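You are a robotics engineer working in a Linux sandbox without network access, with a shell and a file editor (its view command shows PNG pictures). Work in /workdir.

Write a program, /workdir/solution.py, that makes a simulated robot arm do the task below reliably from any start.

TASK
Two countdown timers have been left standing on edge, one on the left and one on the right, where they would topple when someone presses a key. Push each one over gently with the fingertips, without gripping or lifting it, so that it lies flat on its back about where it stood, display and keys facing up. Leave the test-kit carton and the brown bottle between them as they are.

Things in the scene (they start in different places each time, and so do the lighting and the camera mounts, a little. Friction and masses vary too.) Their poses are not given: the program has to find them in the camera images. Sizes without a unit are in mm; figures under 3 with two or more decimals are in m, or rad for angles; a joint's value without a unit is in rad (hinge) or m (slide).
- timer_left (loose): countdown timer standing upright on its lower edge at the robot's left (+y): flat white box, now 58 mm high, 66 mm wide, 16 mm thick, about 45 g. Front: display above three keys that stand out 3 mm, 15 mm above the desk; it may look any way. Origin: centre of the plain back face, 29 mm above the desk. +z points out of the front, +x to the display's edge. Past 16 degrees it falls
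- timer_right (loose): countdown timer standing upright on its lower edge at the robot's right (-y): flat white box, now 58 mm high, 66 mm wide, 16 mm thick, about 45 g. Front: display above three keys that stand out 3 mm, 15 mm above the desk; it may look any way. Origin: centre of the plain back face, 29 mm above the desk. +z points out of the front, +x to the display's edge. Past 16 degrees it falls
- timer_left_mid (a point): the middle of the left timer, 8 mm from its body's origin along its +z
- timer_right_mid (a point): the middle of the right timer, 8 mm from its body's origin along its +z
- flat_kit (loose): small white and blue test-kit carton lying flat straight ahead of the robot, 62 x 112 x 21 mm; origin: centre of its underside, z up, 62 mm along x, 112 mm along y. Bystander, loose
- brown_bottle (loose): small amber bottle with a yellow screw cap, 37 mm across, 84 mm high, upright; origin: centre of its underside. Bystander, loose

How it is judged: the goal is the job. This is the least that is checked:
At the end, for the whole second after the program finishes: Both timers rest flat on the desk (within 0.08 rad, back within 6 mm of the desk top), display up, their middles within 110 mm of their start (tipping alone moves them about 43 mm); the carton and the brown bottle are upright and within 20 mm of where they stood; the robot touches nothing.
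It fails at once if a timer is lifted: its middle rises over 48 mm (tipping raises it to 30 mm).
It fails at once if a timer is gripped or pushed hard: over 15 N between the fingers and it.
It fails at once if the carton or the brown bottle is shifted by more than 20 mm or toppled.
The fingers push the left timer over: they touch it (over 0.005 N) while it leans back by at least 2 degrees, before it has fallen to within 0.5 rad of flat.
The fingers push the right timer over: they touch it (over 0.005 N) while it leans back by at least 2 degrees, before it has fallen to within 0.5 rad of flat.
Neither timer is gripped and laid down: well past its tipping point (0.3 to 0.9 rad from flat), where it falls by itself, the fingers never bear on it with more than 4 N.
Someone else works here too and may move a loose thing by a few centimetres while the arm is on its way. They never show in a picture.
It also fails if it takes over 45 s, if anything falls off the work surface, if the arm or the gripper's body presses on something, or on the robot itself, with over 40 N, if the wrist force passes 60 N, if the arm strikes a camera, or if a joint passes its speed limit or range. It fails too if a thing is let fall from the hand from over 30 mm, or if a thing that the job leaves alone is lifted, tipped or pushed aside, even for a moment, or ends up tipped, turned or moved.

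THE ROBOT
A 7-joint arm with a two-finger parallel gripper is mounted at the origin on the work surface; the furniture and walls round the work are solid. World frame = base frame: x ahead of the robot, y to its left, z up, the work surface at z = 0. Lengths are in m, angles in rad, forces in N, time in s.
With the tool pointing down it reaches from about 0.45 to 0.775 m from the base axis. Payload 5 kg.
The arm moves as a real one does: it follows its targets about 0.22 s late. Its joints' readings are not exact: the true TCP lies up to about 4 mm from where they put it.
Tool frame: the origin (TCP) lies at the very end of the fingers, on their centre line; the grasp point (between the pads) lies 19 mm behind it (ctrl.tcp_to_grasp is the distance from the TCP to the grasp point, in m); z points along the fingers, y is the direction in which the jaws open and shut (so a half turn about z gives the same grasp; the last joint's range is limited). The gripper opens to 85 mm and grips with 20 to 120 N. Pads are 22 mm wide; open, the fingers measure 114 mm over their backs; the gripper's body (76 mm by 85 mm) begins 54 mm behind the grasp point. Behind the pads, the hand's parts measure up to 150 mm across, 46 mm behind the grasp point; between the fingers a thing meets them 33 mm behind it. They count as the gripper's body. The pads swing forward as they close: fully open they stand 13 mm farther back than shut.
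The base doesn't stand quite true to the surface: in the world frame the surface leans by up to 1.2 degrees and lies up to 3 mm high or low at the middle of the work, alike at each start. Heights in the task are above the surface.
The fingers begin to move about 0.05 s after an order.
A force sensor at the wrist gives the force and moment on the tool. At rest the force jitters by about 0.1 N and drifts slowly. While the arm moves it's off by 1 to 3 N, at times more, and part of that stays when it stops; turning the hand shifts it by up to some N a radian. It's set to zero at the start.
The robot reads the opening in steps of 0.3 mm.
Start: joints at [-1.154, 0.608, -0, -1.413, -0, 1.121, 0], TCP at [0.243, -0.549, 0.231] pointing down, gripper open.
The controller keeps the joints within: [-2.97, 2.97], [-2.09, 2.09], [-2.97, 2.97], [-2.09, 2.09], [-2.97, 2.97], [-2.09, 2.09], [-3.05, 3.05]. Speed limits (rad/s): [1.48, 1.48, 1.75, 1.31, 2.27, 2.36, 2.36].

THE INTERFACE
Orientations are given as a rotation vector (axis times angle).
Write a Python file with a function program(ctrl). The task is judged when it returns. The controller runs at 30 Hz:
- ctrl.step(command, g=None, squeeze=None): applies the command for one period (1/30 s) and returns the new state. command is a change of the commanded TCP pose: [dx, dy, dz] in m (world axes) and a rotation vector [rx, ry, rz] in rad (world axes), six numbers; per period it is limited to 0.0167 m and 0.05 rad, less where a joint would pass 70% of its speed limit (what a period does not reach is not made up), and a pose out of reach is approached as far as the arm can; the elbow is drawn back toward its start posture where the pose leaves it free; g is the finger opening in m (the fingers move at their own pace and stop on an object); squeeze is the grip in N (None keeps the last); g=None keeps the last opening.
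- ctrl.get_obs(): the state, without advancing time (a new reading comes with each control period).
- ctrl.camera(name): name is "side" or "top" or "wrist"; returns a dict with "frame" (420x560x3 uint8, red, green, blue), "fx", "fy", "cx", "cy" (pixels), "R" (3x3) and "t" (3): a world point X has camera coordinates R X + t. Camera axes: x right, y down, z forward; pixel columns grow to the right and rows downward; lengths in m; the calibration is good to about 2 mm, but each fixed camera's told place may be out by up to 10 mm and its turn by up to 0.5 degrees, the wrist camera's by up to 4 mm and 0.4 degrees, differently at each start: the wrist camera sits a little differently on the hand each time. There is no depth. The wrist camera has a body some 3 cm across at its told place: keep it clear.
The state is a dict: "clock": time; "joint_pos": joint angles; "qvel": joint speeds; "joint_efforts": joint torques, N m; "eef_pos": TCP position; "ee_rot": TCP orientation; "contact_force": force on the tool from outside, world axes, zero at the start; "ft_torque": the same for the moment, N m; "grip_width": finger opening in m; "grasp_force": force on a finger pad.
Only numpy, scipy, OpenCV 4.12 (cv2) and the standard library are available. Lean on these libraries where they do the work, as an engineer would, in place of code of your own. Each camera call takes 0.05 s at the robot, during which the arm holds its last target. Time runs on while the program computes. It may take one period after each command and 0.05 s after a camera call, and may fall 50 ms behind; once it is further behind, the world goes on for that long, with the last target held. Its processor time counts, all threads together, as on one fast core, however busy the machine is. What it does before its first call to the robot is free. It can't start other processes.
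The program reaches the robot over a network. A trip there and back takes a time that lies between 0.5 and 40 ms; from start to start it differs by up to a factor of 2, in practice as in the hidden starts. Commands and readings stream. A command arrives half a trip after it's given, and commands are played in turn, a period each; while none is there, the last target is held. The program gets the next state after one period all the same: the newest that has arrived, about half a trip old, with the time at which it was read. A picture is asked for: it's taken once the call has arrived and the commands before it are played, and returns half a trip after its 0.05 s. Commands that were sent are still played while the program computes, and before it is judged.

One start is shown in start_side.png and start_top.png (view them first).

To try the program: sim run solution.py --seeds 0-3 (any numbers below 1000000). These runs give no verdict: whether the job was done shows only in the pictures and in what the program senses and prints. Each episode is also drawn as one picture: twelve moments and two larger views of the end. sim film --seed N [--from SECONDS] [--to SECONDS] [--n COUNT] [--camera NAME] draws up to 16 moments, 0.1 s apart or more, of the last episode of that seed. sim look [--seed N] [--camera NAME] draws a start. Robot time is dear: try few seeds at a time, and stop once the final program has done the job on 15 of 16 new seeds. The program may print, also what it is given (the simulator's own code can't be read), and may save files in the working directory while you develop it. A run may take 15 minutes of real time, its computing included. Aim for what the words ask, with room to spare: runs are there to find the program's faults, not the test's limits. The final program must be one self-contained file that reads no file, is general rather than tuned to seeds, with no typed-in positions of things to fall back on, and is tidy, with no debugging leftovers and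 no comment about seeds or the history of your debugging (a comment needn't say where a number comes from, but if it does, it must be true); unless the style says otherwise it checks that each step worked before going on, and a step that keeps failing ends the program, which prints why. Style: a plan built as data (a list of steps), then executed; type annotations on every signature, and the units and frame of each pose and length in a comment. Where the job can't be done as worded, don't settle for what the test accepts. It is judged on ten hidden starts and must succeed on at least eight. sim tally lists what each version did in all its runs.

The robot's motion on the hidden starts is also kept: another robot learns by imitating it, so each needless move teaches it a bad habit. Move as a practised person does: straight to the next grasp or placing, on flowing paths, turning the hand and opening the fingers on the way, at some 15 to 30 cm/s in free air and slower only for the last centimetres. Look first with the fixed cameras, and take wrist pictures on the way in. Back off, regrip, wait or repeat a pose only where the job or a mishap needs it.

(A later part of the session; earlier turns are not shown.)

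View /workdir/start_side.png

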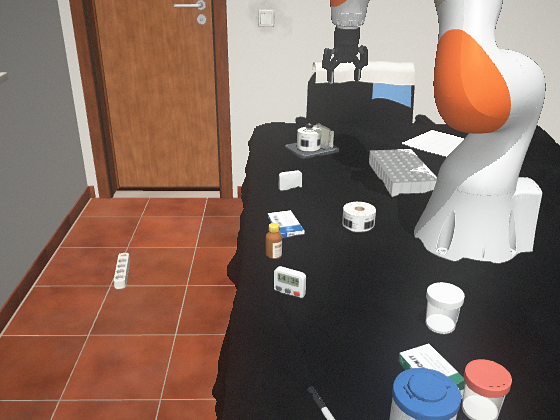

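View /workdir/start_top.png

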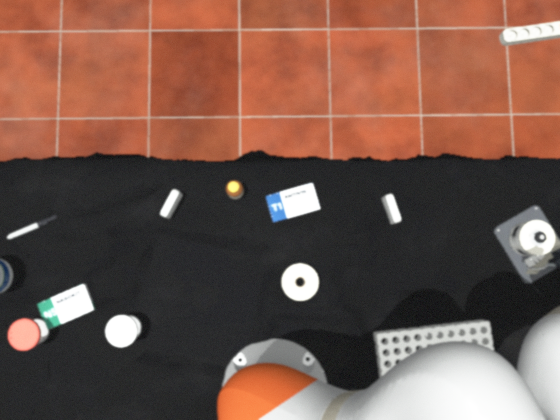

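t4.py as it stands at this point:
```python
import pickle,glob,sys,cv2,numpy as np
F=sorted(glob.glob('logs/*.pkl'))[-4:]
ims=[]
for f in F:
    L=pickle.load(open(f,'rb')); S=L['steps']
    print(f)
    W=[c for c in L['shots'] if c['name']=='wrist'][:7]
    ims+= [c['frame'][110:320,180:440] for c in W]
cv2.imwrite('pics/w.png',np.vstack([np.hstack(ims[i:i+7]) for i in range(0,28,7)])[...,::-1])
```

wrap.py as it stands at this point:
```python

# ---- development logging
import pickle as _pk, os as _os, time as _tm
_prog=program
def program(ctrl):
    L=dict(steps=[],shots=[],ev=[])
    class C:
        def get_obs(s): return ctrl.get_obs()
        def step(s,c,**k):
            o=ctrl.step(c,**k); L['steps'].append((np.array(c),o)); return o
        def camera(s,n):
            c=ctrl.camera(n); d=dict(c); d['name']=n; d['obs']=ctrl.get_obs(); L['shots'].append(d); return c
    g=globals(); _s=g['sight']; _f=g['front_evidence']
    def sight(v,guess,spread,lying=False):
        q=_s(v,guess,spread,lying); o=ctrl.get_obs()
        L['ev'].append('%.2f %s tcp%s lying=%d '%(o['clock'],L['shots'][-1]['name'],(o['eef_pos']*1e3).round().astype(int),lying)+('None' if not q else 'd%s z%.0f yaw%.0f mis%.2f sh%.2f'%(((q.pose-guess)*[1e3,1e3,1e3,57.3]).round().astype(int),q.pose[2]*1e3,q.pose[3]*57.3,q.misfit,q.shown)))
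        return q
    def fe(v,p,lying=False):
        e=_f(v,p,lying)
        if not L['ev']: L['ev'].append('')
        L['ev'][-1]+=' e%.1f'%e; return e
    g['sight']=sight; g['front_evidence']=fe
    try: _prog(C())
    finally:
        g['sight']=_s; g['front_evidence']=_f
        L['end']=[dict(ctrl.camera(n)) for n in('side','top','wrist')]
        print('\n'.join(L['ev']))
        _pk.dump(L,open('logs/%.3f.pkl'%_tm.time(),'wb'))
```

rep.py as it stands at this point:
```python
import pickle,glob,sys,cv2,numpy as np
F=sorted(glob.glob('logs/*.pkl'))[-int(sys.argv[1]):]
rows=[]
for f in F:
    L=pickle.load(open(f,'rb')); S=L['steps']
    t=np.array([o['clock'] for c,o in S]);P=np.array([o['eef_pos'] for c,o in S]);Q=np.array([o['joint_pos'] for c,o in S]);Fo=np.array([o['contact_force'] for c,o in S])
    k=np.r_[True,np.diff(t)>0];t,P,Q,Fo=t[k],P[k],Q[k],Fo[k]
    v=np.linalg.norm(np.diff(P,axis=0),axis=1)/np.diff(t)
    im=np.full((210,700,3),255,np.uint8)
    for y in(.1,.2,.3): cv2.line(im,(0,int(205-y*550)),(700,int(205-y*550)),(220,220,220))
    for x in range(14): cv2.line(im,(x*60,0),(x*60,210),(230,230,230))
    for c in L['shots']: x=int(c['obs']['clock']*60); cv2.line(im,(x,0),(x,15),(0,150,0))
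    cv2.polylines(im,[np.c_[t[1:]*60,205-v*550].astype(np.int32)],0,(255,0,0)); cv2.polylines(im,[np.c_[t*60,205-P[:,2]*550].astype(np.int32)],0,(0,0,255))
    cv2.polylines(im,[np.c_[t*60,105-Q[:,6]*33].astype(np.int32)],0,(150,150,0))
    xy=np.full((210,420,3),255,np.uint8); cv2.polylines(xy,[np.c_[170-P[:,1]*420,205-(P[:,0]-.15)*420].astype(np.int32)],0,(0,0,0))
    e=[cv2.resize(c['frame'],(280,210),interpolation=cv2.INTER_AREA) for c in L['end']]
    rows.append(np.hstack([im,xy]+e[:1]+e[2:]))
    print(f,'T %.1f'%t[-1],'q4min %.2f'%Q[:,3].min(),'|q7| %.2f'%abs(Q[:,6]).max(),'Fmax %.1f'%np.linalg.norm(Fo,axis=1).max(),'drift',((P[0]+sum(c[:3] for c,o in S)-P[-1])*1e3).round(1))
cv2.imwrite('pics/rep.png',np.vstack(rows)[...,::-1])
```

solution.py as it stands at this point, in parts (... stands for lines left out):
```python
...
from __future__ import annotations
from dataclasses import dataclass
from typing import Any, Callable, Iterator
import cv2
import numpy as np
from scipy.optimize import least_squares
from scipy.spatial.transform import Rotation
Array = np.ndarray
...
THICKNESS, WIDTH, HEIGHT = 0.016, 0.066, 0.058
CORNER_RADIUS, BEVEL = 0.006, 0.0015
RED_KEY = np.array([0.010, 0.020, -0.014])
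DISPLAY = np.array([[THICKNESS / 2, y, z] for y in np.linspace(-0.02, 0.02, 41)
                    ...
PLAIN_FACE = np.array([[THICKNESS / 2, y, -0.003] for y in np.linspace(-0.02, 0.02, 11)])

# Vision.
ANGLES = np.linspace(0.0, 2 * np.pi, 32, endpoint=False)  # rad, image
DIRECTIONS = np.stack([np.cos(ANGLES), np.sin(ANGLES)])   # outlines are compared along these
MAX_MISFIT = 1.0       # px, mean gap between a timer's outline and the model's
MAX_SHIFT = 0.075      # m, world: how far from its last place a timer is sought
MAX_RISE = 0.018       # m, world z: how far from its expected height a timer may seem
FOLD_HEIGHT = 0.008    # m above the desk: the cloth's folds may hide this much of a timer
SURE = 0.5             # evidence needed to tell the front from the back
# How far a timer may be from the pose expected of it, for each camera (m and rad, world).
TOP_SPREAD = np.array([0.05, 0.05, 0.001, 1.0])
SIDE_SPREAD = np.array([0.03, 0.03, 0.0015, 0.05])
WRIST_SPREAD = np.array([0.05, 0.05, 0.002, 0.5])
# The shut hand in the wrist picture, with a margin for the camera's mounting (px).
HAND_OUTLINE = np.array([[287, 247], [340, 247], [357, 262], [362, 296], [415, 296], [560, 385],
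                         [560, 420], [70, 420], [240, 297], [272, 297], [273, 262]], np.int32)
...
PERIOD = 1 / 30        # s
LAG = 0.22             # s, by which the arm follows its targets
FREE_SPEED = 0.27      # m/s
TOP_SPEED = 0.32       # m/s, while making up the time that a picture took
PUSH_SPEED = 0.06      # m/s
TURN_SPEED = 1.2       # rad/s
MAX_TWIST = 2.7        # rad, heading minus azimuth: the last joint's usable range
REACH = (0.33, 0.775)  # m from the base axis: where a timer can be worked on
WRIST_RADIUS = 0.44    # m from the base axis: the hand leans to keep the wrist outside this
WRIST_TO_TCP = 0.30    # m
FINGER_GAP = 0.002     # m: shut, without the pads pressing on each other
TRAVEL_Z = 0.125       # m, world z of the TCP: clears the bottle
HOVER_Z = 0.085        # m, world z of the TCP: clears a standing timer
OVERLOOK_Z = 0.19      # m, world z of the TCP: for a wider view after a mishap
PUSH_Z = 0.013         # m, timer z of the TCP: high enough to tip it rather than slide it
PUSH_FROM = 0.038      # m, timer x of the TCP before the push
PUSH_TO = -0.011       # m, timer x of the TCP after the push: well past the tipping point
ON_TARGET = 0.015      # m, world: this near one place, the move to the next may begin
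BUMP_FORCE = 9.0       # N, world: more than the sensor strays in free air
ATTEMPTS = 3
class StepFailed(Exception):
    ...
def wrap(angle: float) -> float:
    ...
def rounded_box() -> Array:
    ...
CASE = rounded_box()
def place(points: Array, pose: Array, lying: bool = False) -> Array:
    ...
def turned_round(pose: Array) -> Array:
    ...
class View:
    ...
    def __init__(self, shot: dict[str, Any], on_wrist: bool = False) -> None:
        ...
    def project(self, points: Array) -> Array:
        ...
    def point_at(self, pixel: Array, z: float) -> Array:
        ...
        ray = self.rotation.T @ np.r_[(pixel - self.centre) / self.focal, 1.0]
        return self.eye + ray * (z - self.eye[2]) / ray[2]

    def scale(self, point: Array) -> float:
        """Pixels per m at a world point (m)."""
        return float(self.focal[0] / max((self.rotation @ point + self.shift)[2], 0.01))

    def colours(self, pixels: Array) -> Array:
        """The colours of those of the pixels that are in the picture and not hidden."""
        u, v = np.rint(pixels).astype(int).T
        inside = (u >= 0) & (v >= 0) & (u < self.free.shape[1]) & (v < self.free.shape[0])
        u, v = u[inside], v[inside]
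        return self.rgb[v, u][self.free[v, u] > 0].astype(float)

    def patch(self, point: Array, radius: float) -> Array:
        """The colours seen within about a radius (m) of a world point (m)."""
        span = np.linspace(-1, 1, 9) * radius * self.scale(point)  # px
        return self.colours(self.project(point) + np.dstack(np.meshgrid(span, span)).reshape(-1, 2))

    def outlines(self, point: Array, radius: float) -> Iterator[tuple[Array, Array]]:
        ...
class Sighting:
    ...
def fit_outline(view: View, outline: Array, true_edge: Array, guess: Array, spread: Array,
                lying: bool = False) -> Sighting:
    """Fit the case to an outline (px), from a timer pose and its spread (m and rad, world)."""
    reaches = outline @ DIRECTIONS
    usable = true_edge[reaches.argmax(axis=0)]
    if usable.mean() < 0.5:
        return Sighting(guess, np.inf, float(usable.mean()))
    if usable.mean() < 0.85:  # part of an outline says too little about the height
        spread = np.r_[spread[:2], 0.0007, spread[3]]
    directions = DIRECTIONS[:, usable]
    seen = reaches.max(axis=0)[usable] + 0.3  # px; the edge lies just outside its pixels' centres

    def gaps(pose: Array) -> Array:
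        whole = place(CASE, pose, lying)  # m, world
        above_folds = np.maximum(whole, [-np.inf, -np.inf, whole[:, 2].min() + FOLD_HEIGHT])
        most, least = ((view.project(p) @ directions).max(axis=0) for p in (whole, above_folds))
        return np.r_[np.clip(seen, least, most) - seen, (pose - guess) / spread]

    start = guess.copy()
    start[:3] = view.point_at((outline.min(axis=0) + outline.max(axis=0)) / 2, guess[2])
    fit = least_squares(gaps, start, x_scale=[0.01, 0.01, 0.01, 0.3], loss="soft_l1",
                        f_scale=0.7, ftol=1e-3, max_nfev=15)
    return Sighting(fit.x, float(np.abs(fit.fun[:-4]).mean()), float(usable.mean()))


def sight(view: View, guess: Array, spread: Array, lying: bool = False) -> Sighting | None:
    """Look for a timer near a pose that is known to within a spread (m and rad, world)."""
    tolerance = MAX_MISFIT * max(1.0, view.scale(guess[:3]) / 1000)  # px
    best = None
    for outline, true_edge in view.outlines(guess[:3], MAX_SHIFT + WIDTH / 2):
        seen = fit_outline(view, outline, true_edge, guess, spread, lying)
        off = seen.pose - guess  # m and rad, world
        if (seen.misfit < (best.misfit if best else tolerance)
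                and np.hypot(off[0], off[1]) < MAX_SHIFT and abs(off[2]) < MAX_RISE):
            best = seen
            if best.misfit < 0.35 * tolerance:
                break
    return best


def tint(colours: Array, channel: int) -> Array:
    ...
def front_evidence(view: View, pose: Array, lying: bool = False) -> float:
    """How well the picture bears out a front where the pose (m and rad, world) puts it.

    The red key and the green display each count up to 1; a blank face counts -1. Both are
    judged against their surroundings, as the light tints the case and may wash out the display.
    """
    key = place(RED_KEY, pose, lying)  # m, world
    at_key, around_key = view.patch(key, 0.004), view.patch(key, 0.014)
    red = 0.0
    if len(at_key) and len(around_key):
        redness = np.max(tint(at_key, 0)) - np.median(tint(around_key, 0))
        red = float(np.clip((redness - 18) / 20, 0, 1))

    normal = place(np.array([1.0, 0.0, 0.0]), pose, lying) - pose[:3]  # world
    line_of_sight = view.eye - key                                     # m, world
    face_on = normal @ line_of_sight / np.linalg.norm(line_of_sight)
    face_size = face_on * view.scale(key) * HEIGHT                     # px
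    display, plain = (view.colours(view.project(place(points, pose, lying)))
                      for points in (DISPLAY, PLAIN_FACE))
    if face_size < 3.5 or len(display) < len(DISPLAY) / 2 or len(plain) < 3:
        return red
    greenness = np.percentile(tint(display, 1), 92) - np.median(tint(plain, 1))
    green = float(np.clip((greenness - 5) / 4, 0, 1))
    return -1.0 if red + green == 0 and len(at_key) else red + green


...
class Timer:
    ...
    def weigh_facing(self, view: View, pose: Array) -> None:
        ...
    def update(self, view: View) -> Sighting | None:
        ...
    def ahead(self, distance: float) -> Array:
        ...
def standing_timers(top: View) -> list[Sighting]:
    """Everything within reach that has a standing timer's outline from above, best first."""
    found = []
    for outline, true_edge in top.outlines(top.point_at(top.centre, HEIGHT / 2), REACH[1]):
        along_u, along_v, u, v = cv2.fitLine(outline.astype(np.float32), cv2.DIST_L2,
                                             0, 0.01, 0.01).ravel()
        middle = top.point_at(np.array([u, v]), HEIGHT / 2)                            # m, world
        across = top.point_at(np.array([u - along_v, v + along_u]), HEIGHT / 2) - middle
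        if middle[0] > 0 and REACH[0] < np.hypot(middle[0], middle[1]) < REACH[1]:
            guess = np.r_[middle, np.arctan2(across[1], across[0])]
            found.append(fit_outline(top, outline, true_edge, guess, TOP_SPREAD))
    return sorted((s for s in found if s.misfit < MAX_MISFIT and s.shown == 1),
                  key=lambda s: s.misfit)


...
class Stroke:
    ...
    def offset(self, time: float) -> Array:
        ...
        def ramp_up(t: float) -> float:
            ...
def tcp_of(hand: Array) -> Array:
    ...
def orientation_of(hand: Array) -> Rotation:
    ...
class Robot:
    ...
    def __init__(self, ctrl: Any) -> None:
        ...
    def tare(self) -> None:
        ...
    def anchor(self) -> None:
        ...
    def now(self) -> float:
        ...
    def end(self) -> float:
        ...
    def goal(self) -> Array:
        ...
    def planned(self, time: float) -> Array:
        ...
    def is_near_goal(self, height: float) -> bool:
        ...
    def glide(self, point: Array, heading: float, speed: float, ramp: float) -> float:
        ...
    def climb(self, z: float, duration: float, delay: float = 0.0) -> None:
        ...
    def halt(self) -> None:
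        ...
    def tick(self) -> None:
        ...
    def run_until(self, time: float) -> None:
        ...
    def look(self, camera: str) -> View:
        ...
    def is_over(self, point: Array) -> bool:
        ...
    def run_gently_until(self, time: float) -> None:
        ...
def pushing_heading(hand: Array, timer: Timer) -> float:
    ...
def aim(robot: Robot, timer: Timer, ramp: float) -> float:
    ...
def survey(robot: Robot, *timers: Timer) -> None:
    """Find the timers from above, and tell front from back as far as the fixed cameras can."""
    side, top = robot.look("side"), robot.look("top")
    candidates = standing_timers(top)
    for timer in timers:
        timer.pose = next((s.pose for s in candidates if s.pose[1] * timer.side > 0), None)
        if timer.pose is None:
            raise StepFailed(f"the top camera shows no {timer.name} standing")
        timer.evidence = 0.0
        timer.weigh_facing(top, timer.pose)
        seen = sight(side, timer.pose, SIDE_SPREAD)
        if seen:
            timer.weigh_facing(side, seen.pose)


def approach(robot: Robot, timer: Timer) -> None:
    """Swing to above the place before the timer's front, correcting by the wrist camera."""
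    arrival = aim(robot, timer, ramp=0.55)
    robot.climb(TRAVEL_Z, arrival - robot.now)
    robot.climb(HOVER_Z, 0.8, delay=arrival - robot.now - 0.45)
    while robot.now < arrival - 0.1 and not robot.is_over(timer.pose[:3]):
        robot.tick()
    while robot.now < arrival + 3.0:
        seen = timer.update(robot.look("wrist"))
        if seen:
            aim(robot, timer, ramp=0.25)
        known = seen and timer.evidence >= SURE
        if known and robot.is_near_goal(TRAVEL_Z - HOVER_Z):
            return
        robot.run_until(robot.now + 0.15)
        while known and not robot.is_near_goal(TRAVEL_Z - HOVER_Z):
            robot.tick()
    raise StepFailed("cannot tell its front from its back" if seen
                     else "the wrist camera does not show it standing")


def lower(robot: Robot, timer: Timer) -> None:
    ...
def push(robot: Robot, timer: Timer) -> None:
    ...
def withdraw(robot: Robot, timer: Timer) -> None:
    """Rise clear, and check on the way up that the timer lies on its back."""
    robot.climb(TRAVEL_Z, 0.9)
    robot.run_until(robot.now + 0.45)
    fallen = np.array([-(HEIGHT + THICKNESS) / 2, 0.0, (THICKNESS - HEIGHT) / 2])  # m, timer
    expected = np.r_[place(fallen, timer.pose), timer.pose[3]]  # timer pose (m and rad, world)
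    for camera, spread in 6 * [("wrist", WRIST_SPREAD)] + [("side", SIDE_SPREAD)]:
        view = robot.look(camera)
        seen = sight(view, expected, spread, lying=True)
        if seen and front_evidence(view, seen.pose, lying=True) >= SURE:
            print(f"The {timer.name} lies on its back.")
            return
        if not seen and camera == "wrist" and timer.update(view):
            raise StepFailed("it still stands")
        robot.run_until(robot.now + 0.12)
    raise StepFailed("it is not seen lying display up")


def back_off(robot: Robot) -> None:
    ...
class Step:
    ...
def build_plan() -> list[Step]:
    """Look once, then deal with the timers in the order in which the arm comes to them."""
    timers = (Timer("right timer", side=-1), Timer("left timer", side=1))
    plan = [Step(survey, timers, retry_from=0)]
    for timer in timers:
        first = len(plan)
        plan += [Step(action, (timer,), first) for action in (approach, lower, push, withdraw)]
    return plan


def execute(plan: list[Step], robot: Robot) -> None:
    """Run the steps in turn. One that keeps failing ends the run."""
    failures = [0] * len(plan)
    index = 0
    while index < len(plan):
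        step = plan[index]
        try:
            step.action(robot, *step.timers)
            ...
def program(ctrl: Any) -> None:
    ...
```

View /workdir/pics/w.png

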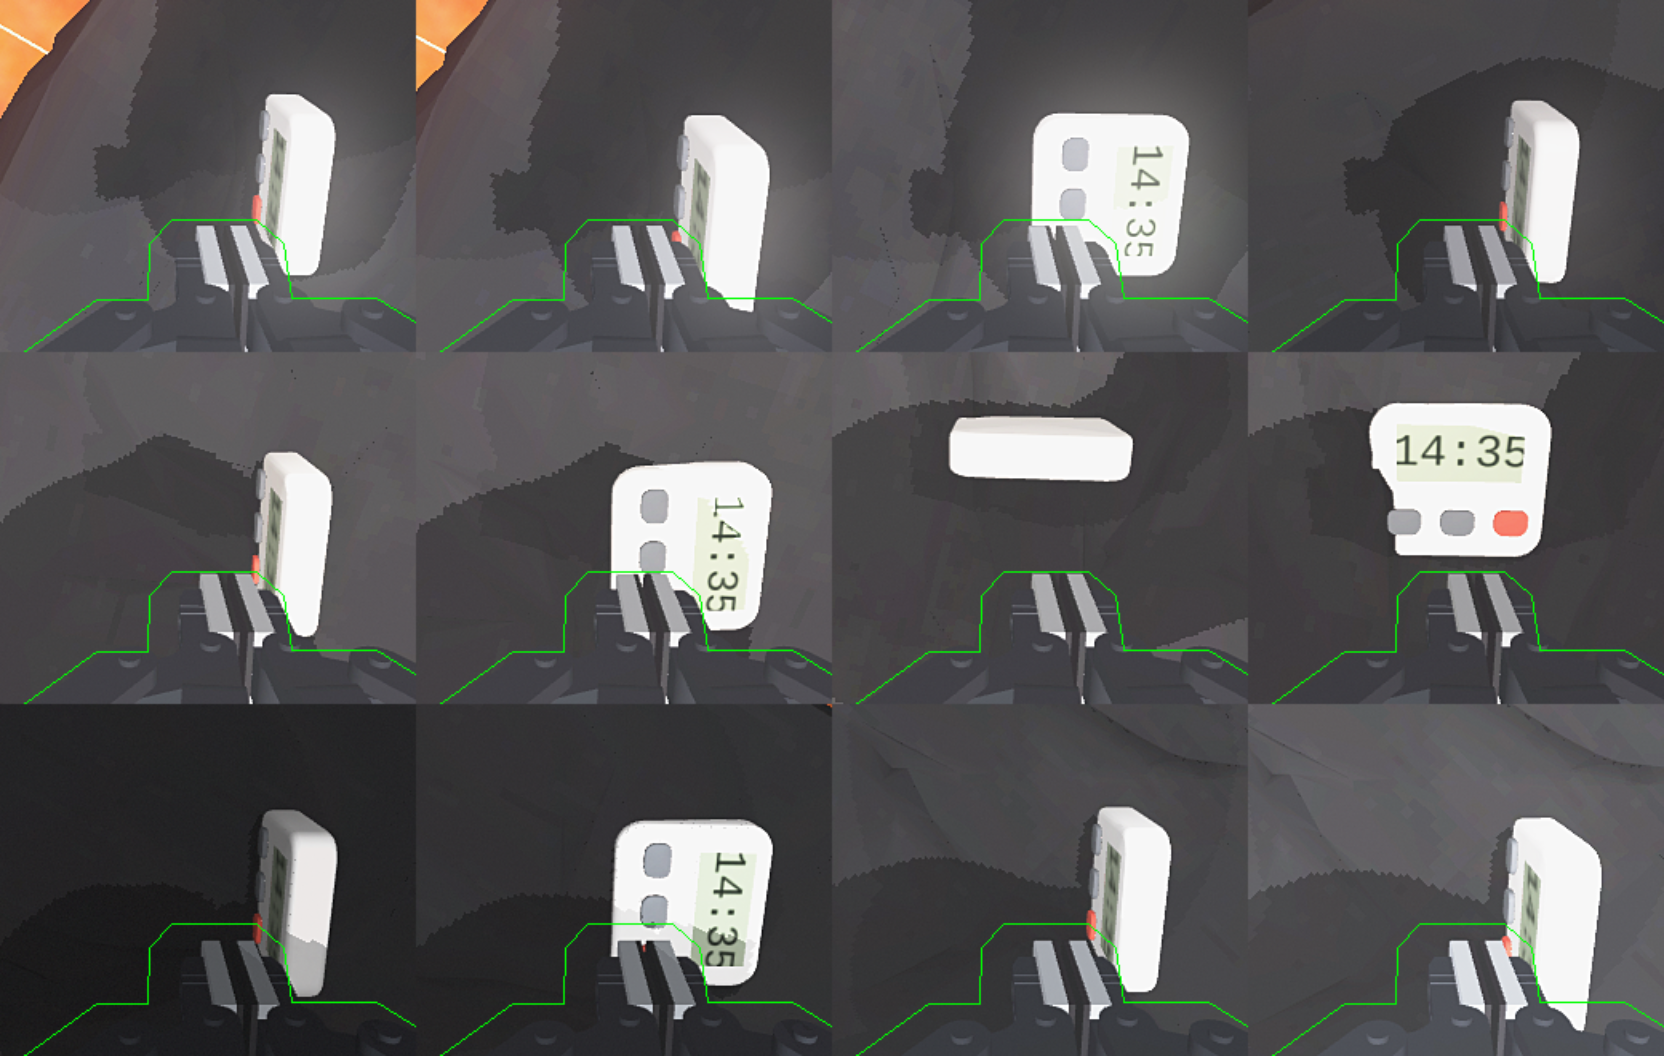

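```bash
cd /workdir; python - <<'E'
s=open('solution.py').read()
def rep(a,b):
    global s
    assert s.count(a)==1,a
    s=s.replace(a,b)
i=s.index('    def colours('); j=s.index('    def patch(')
s=s[:i]+'''    def shows(self, pixels: Array) -> Array:
        """For each pixel, whether it is in the picture and not hidden by the hand."""
        u, v = np.rint(pixels).astype(int).T
        rows, columns = self.free.shape
        inside = (u >= 0) & (v >= 0) & (u < columns) & (v < rows)
        return inside & (self.free[v % rows, u % columns] > 0)

    def colours(self, pixels: Array) -> Array:
        """The colours of those of the pixels that it shows."""
        u, v = np.rint(pixels[self.shows(pixels)]).astype(int).T
        return self.rgb[v, u].astype(float)

'''+s[j:]
rep('''        whole = place(CASE, pose, lying)  # m, world
        above_folds = np.maximum(whole, [-np.inf, -np.inf, whole[:, 2].min() + FOLD_HEIGHT])
        most, least = ((view.project(p) @ directions).max(axis=0) for p in (whole, above_folds))
''','''        """The outline should lie between the whole case and the part that nothing can hide."""
        whole = place(CASE, pose, lying)  # m, world
        folds = np.array([-np.inf, -np.inf, whole[:, 2].min() + FOLD_HEIGHT])  # m, world
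        bare = view.project(np.maximum(whole, folds))
        most = (view.project(whole) @ directions).max(axis=0)
        least = (bare[view.shows(bare)] @ directions).max(axis=0, initial=-np.inf)
''')
rep("FOLD_HEIGHT = 0.008 ","FOLD_HEIGHT = 0.011 ")
rep("MAX_RISE = 0.018","MAX_RISE = 0.022")
rep('''    return Sighting(fit.x, float(np.abs(fit.fun[:-4]).mean()), float(usable.mean()))''',
'''    misfit = np.minimum(np.abs(fit.fun[:-4]), 4.0).mean()  # px; one hidden corner is forgiven
    return Sighting(fit.x, float(misfit), float(usable.mean()))''')
rep('''    return -1.0 if red + green == 0 and len(at_key) else red + green''','''    blank = red + green == 0 and len(display) == len(DISPLAY) and view.shows(view.project(key))
    return -1.0 if blank else red + green''')
rep("best.misfit < 0.35 * tolerance","best.misfit < 0.3 * tolerance")
open('solution.py','w').write(s)
E
cat > t6.py <<'E'
from solution import *
import pickle,glob,time
for f in sorted(glob.glob('logs/*.pkl'))[-int(__import__('sys').argv[1]):]:
    L=pickle.load(open(f,'rb')); F=standing_timers(View(L['shots'][1])); print(f,[round(s.misfit,2) for s in F])
    P={sg:[s for s in F if s.pose[1]*sg>0][0].pose for sg in(1,-1)}
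    for c in L['shots'][2:]:
        if c['name']!='wrist': continue
        v=View(c,True); sg=np.sign(c['obs']['eef_pos'][1]); t=time.time()
        q=sight(v,P[sg],WRIST_SPREAD); t=time.time()-t; out='%.2f '%c['obs']['clock']
        if q: P[sg]=q.pose; out+='stand %s %.2f %.2f e %.1f %.1f t%.3f'%((q.pose*[1e3,1e3,1e3,57.3]).round(),q.misfit,q.shown,front_evidence(v,q.pose),front_evidence(v,turned_round(q.pose)),t)
        for p in(P[sg],turned_round(P[sg])):
            X=place(np.array([-.037,0,-.021]),p);q=sight(v,np.r_[X,p[3]],WRIST_SPREAD,True)
            if q and np.linalg.norm(q.pose[:3]-X)<.03: out+=' LYING %.2f %.2f e %.1f'%(q.misfit,q.shown,front_evidence(v,q.pose,True))
        print(out)
E
python t6.py 7; python t3.py | sed 's/np.float64//g' | head -36
```

```text
logs/1799214827.030.pkl [0.27, 0.32, 0.88, 0.94, 0.95]
1.64 stand [ 386. -281.   24.  147.] 0.22 1.00 e 0.0 -1.0 t0.004
1.90 stand [ 385. -282.   24.  147.] 0.35 1.00 e 0.0 -1.0 t0.004
2.29 stand [ 385. -283.   25.  147.] 0.29 1.00 e 0.0 -1.0 t0.004
3.76  LYING 0.45 1.00 e 2.0
6.72 stand [409. 326.  20. 162.] 0.26 1.00 e 0.0 2.0 t0.005
6.98 stand [410. 324.  20. 162.] 0.22 0.88 e 0.0 1.0 t0.005
7.24 stand [410. 324.  20. 161.] 0.10 0.84 e 0.0 1.0 t0.005
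7.63 stand [410. 325.  20. 161.] 0.22 1.00 e 0.0 1.0 t0.004
9.07  LYING 0.27 0.78 e 2.0
logs/1799214827.112.pkl [0.18, 0.2, 0.46, 0.58]
1.88 stand [ 385. -282.   29. -121.] 0.05 0.50 e 0.0 1.0 t0.006
2.27 stand [ 385. -282.   29. -123.] 0.23 0.69 e 0.0 2.0 t0.006
3.77  LYING 0.34 0.75 e 1.0
6.13 stand [ 363.  264.   24. -151.] 0.19 1.00 e 0.0 -1.0 t0.004
6.50 stand [ 364.  263.   23. -151.] 0.27 1.00 e 0.0 -1.0 t0.004
6.89 stand [ 364.  262.   23. -151.] 0.33 1.00 e 0.0 -1.0 t0.004
8.35  LYING 0.45 1.00 e 2.0
logs/1799214828.064.pkl [0.2, 0.26, 0.28, 0.38, 0.86]
1.83 stand [ 413. -239.   26.  -98.] 0.23 1.00 e 2.0 0.0 t0.004
2.21 stand [ 413. -240.   25.  -98.] 0.18 1.00 e 1.0 0.0 t0.006
3.62  LYING 0.27 0.88 e 2.0
5.91 stand [ 421.  246.   23. -174.] 0.27 1.00 e 0.0 2.0 t0.005
6.28 stand [ 422.  245.   22. -174.] 0.19 1.00 e 0.0 2.0 t0.005
7.70  LYING 0.29 0.78 e 2.0
7.92  LYING 0.29 0.78 e 2.0
8.12  LYING 0.26 1.00 e 2.0
8.34  LYING 0.26 1.00 e 2.0
8.56  LYING 0.32 1.00 e 2.0
8.77  LYING 0.30 1.00 e 2.0
logs/1799214829.240.pkl [0.28, 0.54, 0.56]
2.12 stand [ 414. -247.   29. -162.] 0.24 0.69 e 0.0 1.0 t0.007
2.51 stand [ 412. -246.   23. -161.] 0.25 0.94 e 0.0 2.0 t0.005
3.99  LYING 0.28 0.75 e 1.0
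4.21  LYING 0.27 0.75 e 2.0
6.86 stand [ 415.  253.   26. -148.] 0.36 0.78 e 0.0 2.0 t0.004
7.24 stand [ 414.  252.   22. -147.] 0.18 0.94 e 0.0 2.0 t0.005
8.69  LYING 0.19 0.72 e 1.0
8.91  LYING 0.21 0.75 e 2.0
logs/1799215031.838.pkl [0.23, 0.32, 0.79, 0.95, 0.96]
1.60 stand [ 411. -288.   22. -118.] 0.14 1.00 e -1.0 0.0 t0.006
2.05 stand [ 410. -289.   22. -117.] 0.26 0.72 e 0.0 1.0 t0.004
2.42 stand [ 410. -290.   21. -117.] 0.25 0.81 e 0.0 2.0 t0.005
3.98  LYING 0.21 0.75 e 1.0
6.92 stand [ 434.  283.   18. -151.] 0.29 1.00 e 0.0 2.0 t0.007
7.40 stand [ 434.  283.   18. -151.] 0.25 1.00 e 0.0 2.0 t0.006
7.78 stand [ 434.  284.   18. -150.] 0.19 0.75 e 0.0 2.0 t0.005
8.69 stand [ 433.  283.   18. -148.] 0.09 0.56 e 0.0 1.0 t0.005
10.23 stand [ 434.  285.   17. -151.] 0.12 1.00 e 0.0 2.0 t0.005
11.12 stand [ 434.  285.   17. -151.] 0.12 1.00 e 0.0 2.0 t0.005
11.49 stand [ 434.  284.   17. -151.] 0.10 0.84 e 0.0 2.0 t0.004
13.01  LYING 0.16 0.75 e 1.0
logs/1799215032.010.pkl [0.39, 0.75]
1.71 stand [ 388. -293.   21. -164.] 0.16 1.00 e -1.0 0.0 t0.005
2.17 stand [ 387. -293.   21. -164.] 0.20 0.66 e 0.0 1.0 t0.005
2.56 stand [ 386. -294.   21. -164.] 0.15 0.94 e 0.0 2.0 t0.005
4.16 stand [ 349. -314.   24. -165.] 1.70 0.84 e 0.0 1.0 t0.014
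7.26 stand [420. 321.  18. 103.] 0.31 1.00 e 0.0 -1.0 t0.004
7.68 stand [420. 321.  19. 102.] 0.31 1.00 e 1.0 0.0 t0.004
8.07 stand [419. 322.  19. 103.] 0.32 1.00 e 0.0 -1.0 t0.004
9.00 stand [419. 322.  20. 103.] 0.46 1.00 e 0.0 -1.0 t0.005
10.57 stand [419. 322.  17. 103.] 0.24 1.00 e 0.0 -1.0 t0.003
11.43 stand [419. 322.  17. 103.] 0.25 1.00 e 0.0 -1.0 t0.004
11.82 stand [419. 322.  18. 103.] 0.32 1.00 e 0.0 -1.0 t0.004
13.35  LYING 1.23 1.00 e 2.0
13.57  LYING 1.08 1.00 e 2.0
logs/1799215033.000.pkl [0.37, 0.4, 0.88, 0.97]
1.91 stand [ 422. -260.   27.  118.] 0.22 1.00 e 0.0 -1.0 t0.004
2.39 stand [ 421. -262.   27.  119.] 0.07 0.66 e 1.0 0.0 t0.006
2.78 stand [ 422. -264.   25.  119.] 0.15 0.94 e 1.6 0.0 t0.006
4.30  LYING 0.27 0.75 e 1.0
6.82 stand [403. 262.  25. 135.] 0.25 1.00 e 2.0 0.0 t0.005
7.23 stand [404. 260.  24. 134.] 0.18 1.00 e 2.0 0.0 t0.010
7.49 stand [403. 260.  24. 134.] 0.17 1.00 e 1.9 0.0 t0.009
7.88 stand [403. 260.  24. 135.] 0.09 0.97 e 2.0 0.0 t0.005
8.82 stand [403. 260.  24. 135.] 0.06 0.66 e 1.0 0.0 t0.006
10.38 stand [402. 261.  22. 135.] 0.15 1.00 e 1.6 0.0 t0.006
11.27 stand [402. 260.  22. 134.] 0.10 0.84 e 1.6 0.0 t0.008
11.65 stand [403. 259.  22. 135.] 0.08 0.72 e 2.0 0.0 t0.005
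13.18  LYING 0.31 0.84 e 1.0
0 0.104 [((-0.24), 0.2), ((-0.24), 0.26), ((0.26), 0.29), ((0.26), 0.35), ((-0.24), 0.91)]
    [ 0.428  0.256  0.029 -3.042] top 0.0 0.0 side [-0.008  0.022 -0.001  0.004] 0.29 0.0 2.0 0.018
    [ 0.424 -0.239  0.029 -1.698] top 0.0 -1.0 side [-0.004  0.033 -0.     0.014] 0.27 0.0 -1.0 0.015
1 0.070 [((-0.25), 0.24), ((0.27), 0.5), ((-0.25), 0.53)]
    [ 0.41   0.267  0.029 -2.541] top -1.0 0.0 side [ 0.003  0.02  -0.    -0.048] 0.24 0.0 2.0 0.006
    [ 0.427 -0.248  0.029 -2.822] top 0.0 1.0 side [ 0.004  0.036 -0.    -0.018] 0.24 0.0 2.0 0.003
2 0.072 [((0.34), 0.3), ((-0.27), 0.35), ((0.58), 0.87), ((0.34), 0.93), ((-0.27), 0.95)]
    [0.407 0.344 0.029 2.813] top 0.0 1.0 side [ 0.006 -0.009 -0.     0.016] 0.33 -1.0 1.0 0.009
    [ 0.383 -0.274  0.029  2.553] top 1.0 0.0 side [ 0.003 -0.015 -0.     0.055] 0.1 2.0 0.0 0.007
3 0.071 [((-0.29), 0.19), ((0.24), 0.21), ((0.24), 0.44), ((-0.29), 0.59)]
    [ 0.378  0.238  0.029 -2.628] top 1.0 0.0 side [-0.001  0.004 -0.    -0.029] 0.09 0.0 -1.0 0.004
    [ 0.39  -0.292  0.029 -2.12 ] top 0.0 1.0 side [-0.004 -0.013 -0.    -0.02 ] 0.1 0.0 2.0 0.007
4 0.068 [((-0.28), 0.25), ((0.29), 0.33), ((-0.29), 0.92), ((0.29), 0.92)]
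    [ 0.429  0.289  0.029 -2.623] top -1.0 0.0 side [ 0.008  0.009 -0.001 -0.025] 0.35 0.0 2.0 0.009
    [ 0.405 -0.285  0.029 -2.003] top 0.0 1.0 side [ 0.015  0.014 -0.001 -0.041] 0.47 0.0 2.0 0.012
5 0.063 [((0.33), 0.34), ((-0.29), 0.78)]
    [0.42  0.325 0.029 1.751] top 0.0 -1.0 side [-0.002  0.001 -0.002  0.011] 0.74 2.0 0.0 0.011
    [ 0.389 -0.293  0.029 -2.865] top 0.0 0.6000000000000005 side [ 0.003  0.006 -0.    -0.013] 0.33 0.0 1.7499999999999982 0.006
6 0.051 [((-0.26), 0.35), ((0.27), 0.37), ((0.27), 0.87), ((-0.26), 0.98)]
    [0.401 0.266 0.029 2.334] top 0.0 0.0 side [ 0.001  0.011 -0.     0.073] 0.29 2.0 0.0 0.004
    [ 0.428 -0.263  0.029  2.086] top 1.0 0.0 side [-0.005  0.011 -0.     0.026] 0.18 2.0 0.0 0.007
7 0.072 [((0.34), 0.39), ((-0.25), 0.48), ((-0.25), 0.82)]
    [ 0.414  0.337  0.029 -1.707] top -1.0 0.0 side [ 0.     0.005 -0.001 -0.073] 0.58 0.0 2.0 0.011
    [ 0.403 -0.245  0.029  2.017] top -1.0 0.0 side [ 0.001  0.007 -0.     0.058] 0.22 -1.0 0.0 0.007
8 0.065 [((-0.29), 0.28), ((0.33), 0.46), ((-0.3), 0.83), ((0.33), 0.92)]
    [0.4   0.33  0.029 1.786] top 0.0 1.0 side [-0.005 -0.013 -0.     0.01 ] 0.22 -1.0 0.0 0.008
    [ 0.418 -0.294  0.029  2.34 ] top 1.0 0.0 side [-0.006 -0.026 -0.     0.046] 0.22 2.0 0.0 0.009
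9 0.060 [((-0.23), 0.29), ((0.25), 0.33), ((-0.23), 0.78), ((0.25), 0.87)]
    [0.438 0.252 0.029 1.714] top 0.0 1.0 side [-0.007  0.026 -0.001  0.058] 0.49 -1.0 0.0 0.021
    [ 0.435 -0.232  0.029  2.599] top -1.0 0.0 side [-0.002  0.045 -0.     0.065] 0.2 -1.0 0.0 0.007
10 0.068 [((-0.33), 0.12), ((0.26), 0.21), ((0.26), 0.36), ((-0.33), 0.71)]
    [ 0.433  0.256  0.029 -2.216] top -1.0 0.0 side [ 0.001  0.019 -0.    -0.029] 0.23 0.0 2.0 0.005
    [ 0.409 -0.327  0.029  2.146] top -1.0 0.0 side [ 0.005  0.026 -0.     0.022] 0.12 -1.0 0.0 0.006
11 0.057 [((-0.22), 0.26), ((0.28), 0.49), ((-0.22), 0.74)]
    [ 0.383  0.282  0.029 -2.947] top 0.0 0.0 side [ 0.025 -0.001 -0.    -0.024] 0.11 0.0 2.0 0.005
    [ 0.383 -0.224  0.029 -2.308] top 0.0 1.0 side [ 0.028 -0.006 -0.    -0.018] 0.27 0.0 2.0 0.010
```

```bash
cd /workdir; python - <<'E'
s=open('solution.py').read()
def rep(a,b):
    global s
    assert s.count(a)==1,a
    s=s.replace(a,b)
i=s.index('    for timer in timers:\n        timer.pose = next('); j=s.index('def approach')
s=s[:i]+'''    for timer in timers:
        poses = [s.pose for s in candidates if s.pose[1] * timer.side > 0]  # m and rad, world
        if not poses:
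            raise StepFailed(f"the top camera shows no {timer.name} standing")
        timer.pose, timer.evidence = poses[0], 0.0
        for pose in poses:  # from above, a pen looks much the same: prefer what both cameras see
            seen = sight(side, pose, SIDE_SPREAD)
            if seen:
                timer.pose = pose
                timer.weigh_facing(side, seen.pose)
                break
        timer.weigh_facing(top, timer.pose)


'''+s[j:]
rep("if s.misfit < MAX_MISFIT and s.shown == 1","if s.misfit < 1.2 * MAX_MISFIT and s.shown == 1")
rep('''        if not seen and camera == "wrist" and timer.update(view):
            raise''','''        standing = None if seen else sight(view, timer.pose, spread)
        if standing and np.linalg.norm((standing.pose - timer.pose)[:3]) < ON_TARGET:
            raise''')
rep('''    tolerance = MAX_MISFIT * max(1.0, view.scale(guess[:3]) / 1000)  # px
''','''    tolerance = MAX_MISFIT * max(1.0, view.scale(guess[:3]) / 1000)  # px
    if lying:  # folds reach up to its face
        tolerance *= 1.5
''')
open('solution.py','w').write(s)
w=open('wrap.py').read()
w=w.replace("    try: _prog(C())","""    _p=g['push']; L['push']=[]
    def push(robot,timer): L['push'].append((robot.now,timer.pose.copy())); _p(robot,timer)
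    g['push']=push
    try: _prog(C())""").replace("g['sight']=_s;","g['push']=_p; g['sight']=_s;")
open('wrap.py','w').write(w)
r=open('rep.py').read()
r=r.replace("cv2.imwrite","""    for tp,p in L['push']:
        n=np.array([np.cos(p[3]),np.sin(p[3])]); k=np.where((t>tp-.6)&(P[:,2]<p[2]+.029+.004))[0][0]
        gf=[(o['grasp_force'],o['eef_pos']) for c,o in S if tp<o['clock']<tp+1.6 and o['grasp_force']>0]
        print('    ahead at top level %.0f'%((P[k,:2]-p[:2])@n*1e3),'z %.0f'%(p[2]*1e3),gf and 'touch %.0f..%.0f at h %.0f max %.2fN'%((gf[0][1][:2]-p[:2])@n*1e3,(gf[-1][1][:2]-p[:2])@n*1e3,(gf[0][1][2]-p[2]+.029)*1e3,max(a for a,b in gf)))
cv2.imwrite""")
open('rep.py','w').write(r)
E
cat solution.py wrap.py > dev.py; sim run dev.py --seeds 100-105 | grep -v -e drawn -e 'lies on'; python rep.py 6
```

View /workdir/pics/rep.png

```text
seed 100: ran (10.67 s, 0.14 s of it while the program computed)
  peaks (forces smoothed over 0.04 s; joint_speed as a share of its limit): {'wrist_N': 1.7, 'joint_speed': 0.48}
  printed:
    0.29 top tcp[ 243 -549  231] lying=0 d[10 26  0  6] z29 yaw151 mis0.10 sh1.00 e-1.0 e0.0 e0.0 e-1.0
    0.29 top tcp[ 243 -549  231] lying=0 d[ 7 22  0 -2] z28 yaw-165 mis0.23 sh1.00 e0.0 e2.0 e0.0 e-1.0
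    2.01 wrist tcp[ 457 -321  121] lying=0 d[ 2 20  0  4] z29 yaw-30 mis0.09 sh0.53 e0.0 e0.0
    2.33 wrist tcp[ 465 -309   96] lying=0 d[0 1 0 1] z29 yaw-29 mis0.32 sh0.62 e0.0 e0.0
    2.71 wrist tcp[ 469 -291   79] lying=0 d[ 0 -1 -4 -4] z25 yaw-33 mis0.30 sh0.78 e2.0 e0.0
    4.15 wrist tcp[ 428 -264   60] lying=1 d[-2  2  0  1] z4 yaw-32 mis0.23 sh0.75 e1.0
    6.70 wrist tcp[465 273 119] lying=0 d[ 3 15  0 -2] z29 yaw16 mis0.20 sh0.59 e0.0 e0.0
    7.08 wrist tcp[465 295  85] lying=0 d[ 1  0  0 -1] z29 yaw14 mis0.27 sh0.62 e1.0 e0.0
    8.53 wrist tcp[422 293  63] lying=1 d[-2  0 -1  1] z7 yaw15 mis0.38 sh0.75 e1.0
seed 101: ran (10.43 s, 0.05 s of it while the program computed)
  peaks (forces smoothed over 0.04 s; joint_speed as a share of its limit): {'wrist_N': 1.83, 'joint_speed': 0.46}
  printed:
    0.22 top tcp[ 243 -549  231] lying=0 d[  1 -13   0   4] z29 yaw135 mis0.19 sh1.00 e2.0 e0.0 e1.0 e0.0
    0.22 top tcp[ 243 -549  231] lying=0 d[-1 -1  0 -2] z29 yaw-149 mis0.14 sh1.00 e0.0 e-1.0 e1.0 e0.0
    1.81 wrist tcp[ 355 -255  139] lying=0 d[-7  7 -4  0] z25 yaw131 mis0.26 sh1.00 e0.0 e-1.0
    2.07 wrist tcp[ 363 -216  125] lying=0 d[ 0 -1  0  0] z25 yaw131 mis0.24 sh1.00 e0.0 e-1.0
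    2.46 wrist tcp[ 362 -194   87] lying=0 d[ 0 -1  0  0] z25 yaw131 mis0.24 sh1.00 e0.0 e-1.0
    3.99 wrist tcp[ 392 -231   62] lying=1 d[ 0 -1 -2  0] z2 yaw131 mis0.44 sh1.00 e2.0
    6.36 wrist tcp[396 225 117] lying=0 d[-3  2 -6 -1] z23 yaw-148 mis0.22 sh1.00 e1.0 e0.0
    6.75 wrist tcp[390 237  84] lying=0 d[0 0 0 0] z23 yaw-148 mis0.29 sh1.00 e1.0 e0.0
    8.28 wrist tcp[429 265  59] lying=1 d[0 2 0 1] z2 yaw-147 mis0.48 sh0.78 e2.0
seed 102: ran (10.91 s, 0.06 s of it while the program computed)
  peaks (forces smoothed over 0.04 s; joint_speed as a share of its limit): {'wrist_N': 1.85, 'joint_speed': 0.38}; upsets: ['timer_left was moved 26 mm at 5.5 s']
  printed:
    0.23 top tcp[ 243 -549  231] lying=0 d[-12 -40   0  -2] z29 yaw-158 mis0.19 sh1.00 e0.0 e-1.0 e0.0 e0.0
    0.23 top tcp[ 243 -549  231] lying=0 d[ -9 -22   0   3] z29 yaw110 mis0.20 sh1.00 e2.0 e0.0 e0.0 e-1.0
    1.78 wrist tcp[ 379 -311  123] lying=0 d[-14  -4  -9  -1] z20 yaw-157 mis0.28 sh1.00 e1.0 e0.0
    2.17 wrist tcp[ 381 -301   84] lying=0 d[ 0  0  0 -1] z20 yaw-158 mis0.24 sh0.78 e1.0 e0.0
    3.67 wrist tcp[ 415 -284   57] lying=1 d[1 1 0 1] z-1 yaw-157 mis0.39 sh0.78 e2.0
    6.47 wrist tcp[395 314 123] lying=0 d[-33  -2  -9   0] z20 yaw106 mis0.18 sh1.00 e0.0 e-1.0
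    6.83 wrist tcp[380 341  98] lying=0 d[ 0  0 -1  0] z19 yaw107 mis0.16 sh1.00 e0.0 e-1.0
    7.22 wrist tcp[355 341  78] lying=0 d[1 0 1 0] z19 yaw107 mis0.21 sh1.00 e0.0 e-1.0
    8.75 wrist tcp[367 294  56] lying=1 d[ 0 -1 -2  0] z-3 yaw107 mis0.57 sh1.00 e2.0
seed 103: ran (10.78 s, 0.07 s of it while the program computed)
  peaks (forces smoothed over 0.04 s; joint_speed as a share of its limit): {'wrist_N': 1.82, 'joint_speed': 0.33}; upsets: ['timer_left was moved 18 mm at 5.5 s']
  printed:
    0.24 top tcp[ 243 -549  231] lying=0 d[ -5 -10   0  -1] z29 yaw-121 mis0.13 sh1.00 e0.0 e-1.0 e0.0 e-1.0
    0.24 top tcp[ 243 -549  231] lying=0 d[ -6 -11   0   3] z29 yaw131 mis0.17 sh1.00 e-1.0 e0.0 e0.7 e0.0
    1.60 wrist tcp[ 390 -367  129] lying=0 d[ -9 -18  -4  -2] z25 yaw-122 mis0.31 sh1.00 e1.0 e0.0
    1.89 wrist tcp[ 400 -353  103] lying=0 d[-1 -1  0  0] z25 yaw-123 mis0.11 sh0.81 e1.0 e0.0
    2.28 wrist tcp[ 393 -365   80] lying=0 d[ 0  1 -1  0] z24 yaw-122 mis0.27 sh1.00 e1.0 e0.0
    3.82 wrist tcp[ 418 -326   61] lying=1 d[-1  0  0  0] z3 yaw-122 mis0.35 sh0.78 e2.0
    6.35 wrist tcp[429 206 122] lying=0 d[ -3 -44  -4   2] z25 yaw-50 mis0.50 sh0.78 e1.0 e0.0
    6.74 wrist tcp[425 218  95] lying=0 d[-1  0  0 -3] z25 yaw-53 mis0.05 sh0.50 e1.0 e0.0
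    7.13 wrist tcp[424 189  79] lying=0 d[ 1  0 -3  2] z22 yaw-51 mis0.29 sh1.00 e1.0 e0.0
    8.62 wrist tcp[393 224  58] lying=1 d[-1  0  0  0] z1 yaw-50 mis0.28 sh0.78 e2.0
seed 104: ran (10.61 s, 0.09 s of it while the program computed)
  peaks (forces smoothed over 0.04 s; joint_speed as a share of its limit): {'wrist_N': 1.92, 'joint_speed': 0.47}
  printed:
    0.26 top tcp[ 243 -549  231] lying=0 d[ -1 -17   0   3] z29 yaw151 mis0.17 sh1.00 e2.0 e0.0 e0.9 e0.0
    0.26 top tcp[ 243 -549  231] lying=0 d[ 2 -1  0 -3] z29 yaw-137 mis0.26 sh1.00 e0.0 e2.0 e0.0 e-1.0
    1.68 wrist tcp[ 340 -285  143] lying=0 d[ 4  0 -4  0] z25 yaw148 mis0.19 sh1.00 e0.0 e-1.0
    1.94 wrist tcp[ 348 -244  127] lying=0 d[ 0 -1  0  0] z25 yaw148 mis0.23 sh1.00 e0.0 e-1.0
    2.33 wrist tcp[ 355 -224   88] lying=0 d[-1 -1  1  0] z26 yaw148 mis0.32 sh1.00 e0.0 e-1.0
    3.83 wrist tcp[ 396 -251   62] lying=1 d[ 0 -1 -2  0] z3 yaw149 mis0.46 sh1.00 e2.0
    6.57 wrist tcp[446 320 118] lying=0 d[11 -1  0 -3] z29 yaw43 mis0.42 sh0.66 e2.0 e0.0
    6.96 wrist tcp[446 337  85] lying=0 d[-2 -1 -8  1] z21 yaw44 mis0.50 sh0.78 e2.0 e0.0
    8.45 wrist tcp[418 302  58] lying=1 d[-1 -1  0  0] z0 yaw45 mis0.28 sh0.75 e1.0
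seed 105: ran (10.88 s, 0.1 s of it while the program computed)
  peaks (forces smoothed over 0.04 s; joint_speed as a share of its limit): {'wrist_N': 2.1, 'joint_speed': 0.41}; upsets: ['timer_left was moved 29 mm at 6.2 s']
  printed:
    0.27 top tcp[ 243 -549  231] lying=0 d[-14 -25   0  -1] z29 yaw-166 mis0.16 sh1.00 e0.0 e-1.0 e0.5 e0.0
    0.27 top tcp[ 243 -549  231] lying=0 d[-15 -18   0  -1] z29 yaw-178 mis0.19 sh1.00 e0.0 e-1.0 e0.7 e0.0
    1.69 wrist tcp[ 359 -326  124] lying=0 d[-13 -14  -3  -1] z26 yaw-166 mis0.18 sh1.00 e1.0 e0.0
    1.98 wrist tcp[ 362 -316   99] lying=0 d[-1  0  0  0] z25 yaw-166 mis0.31 sh0.78 e1.0 e0.0
    2.38 wrist tcp[ 352 -326   79] lying=0 d[0 0 0 0] z25 yaw-166 mis0.20 sh1.00 e1.0 e0.0
    3.91 wrist tcp[ 397 -316   62] lying=1 d[1 1 0 0] z4 yaw-165 mis0.31 sh0.78 e2.0
    6.81 wrist tcp[395 310 124] lying=0 d[10 -3 -4 -1] z25 yaw-177 mis0.33 sh1.00 e0.0 e-1.0
    7.20 wrist tcp[383 350  95] lying=0 d[ 1 -1 -3  0] z21 yaw-177 mis0.36 sh1.00 e0.0 e-1.0
    8.72 wrist tcp[438 352  58] lying=1 d[ 0 -1 -4  0] z-3 yaw-178 mis1.29 sh1.00 e2.0
6 run
logs/1799215129.595.pkl T 9.3 q4min -1.98 |q7| 2.09 Fmax 2.4 drift [-0.2 -0.1  2.9]
    ahead at top level 34 z 20 touch 20..12 at h 42 max 0.06N
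    ahead at top level 38 z 19 touch 18..8 at h 42 max 0.13N
logs/1799215131.383.pkl T 8.8 q4min -2.01 |q7| 1.63 Fmax 2.5 drift [-0.2 -0.1  2.7]
    ahead at top level 38 z 25 touch 15..5 at h 42 max 0.18N
    ahead at top level 38 z 23 touch 22..9 at h 42 max 0.10N
logs/1799215132.247.pkl T 9.2 q4min -1.99 |q7| 0.11 Fmax 3.8 drift [-0.2 -0.1  2.8]
    ahead at top level 38 z 24 touch 21..9 at h 42 max 0.05N
    ahead at top level 37 z 22 touch 21..9 at h 43 max 0.04N
logs/1799215136.523.pkl T 9.1 q4min -1.98 |q7| 1.98 Fmax 2.6 drift [-0.1 -0.   1.8]
    ahead at top level 37 z 25 touch 24..11 at h 43 max 0.04N
    ahead at top level 35 z 29 touch 20..6 at h 42 max 0.17N
logs/1799215142.288.pkl T 9.0 q4min -2.01 |q7| 1.50 Fmax 2.7 drift [-0.2 -0.1  2.8]
    ahead at top level 38 z 26 touch 14..4 at h 42 max 0.08N
    ahead at top level 38 z 21 touch 24..10 at h 43 max 0.03N
logs/1799215148.396.pkl T 9.3 q4min -1.99 |q7| 0.89 Fmax 3.8 drift [-0.2 -0.1  2.8]
    ahead at top level 38 z 25 touch 17..7 at h 42 max 0.09N
    ahead at top level 40 z 21 touch 17..8 at h 42 max 0.39N
```

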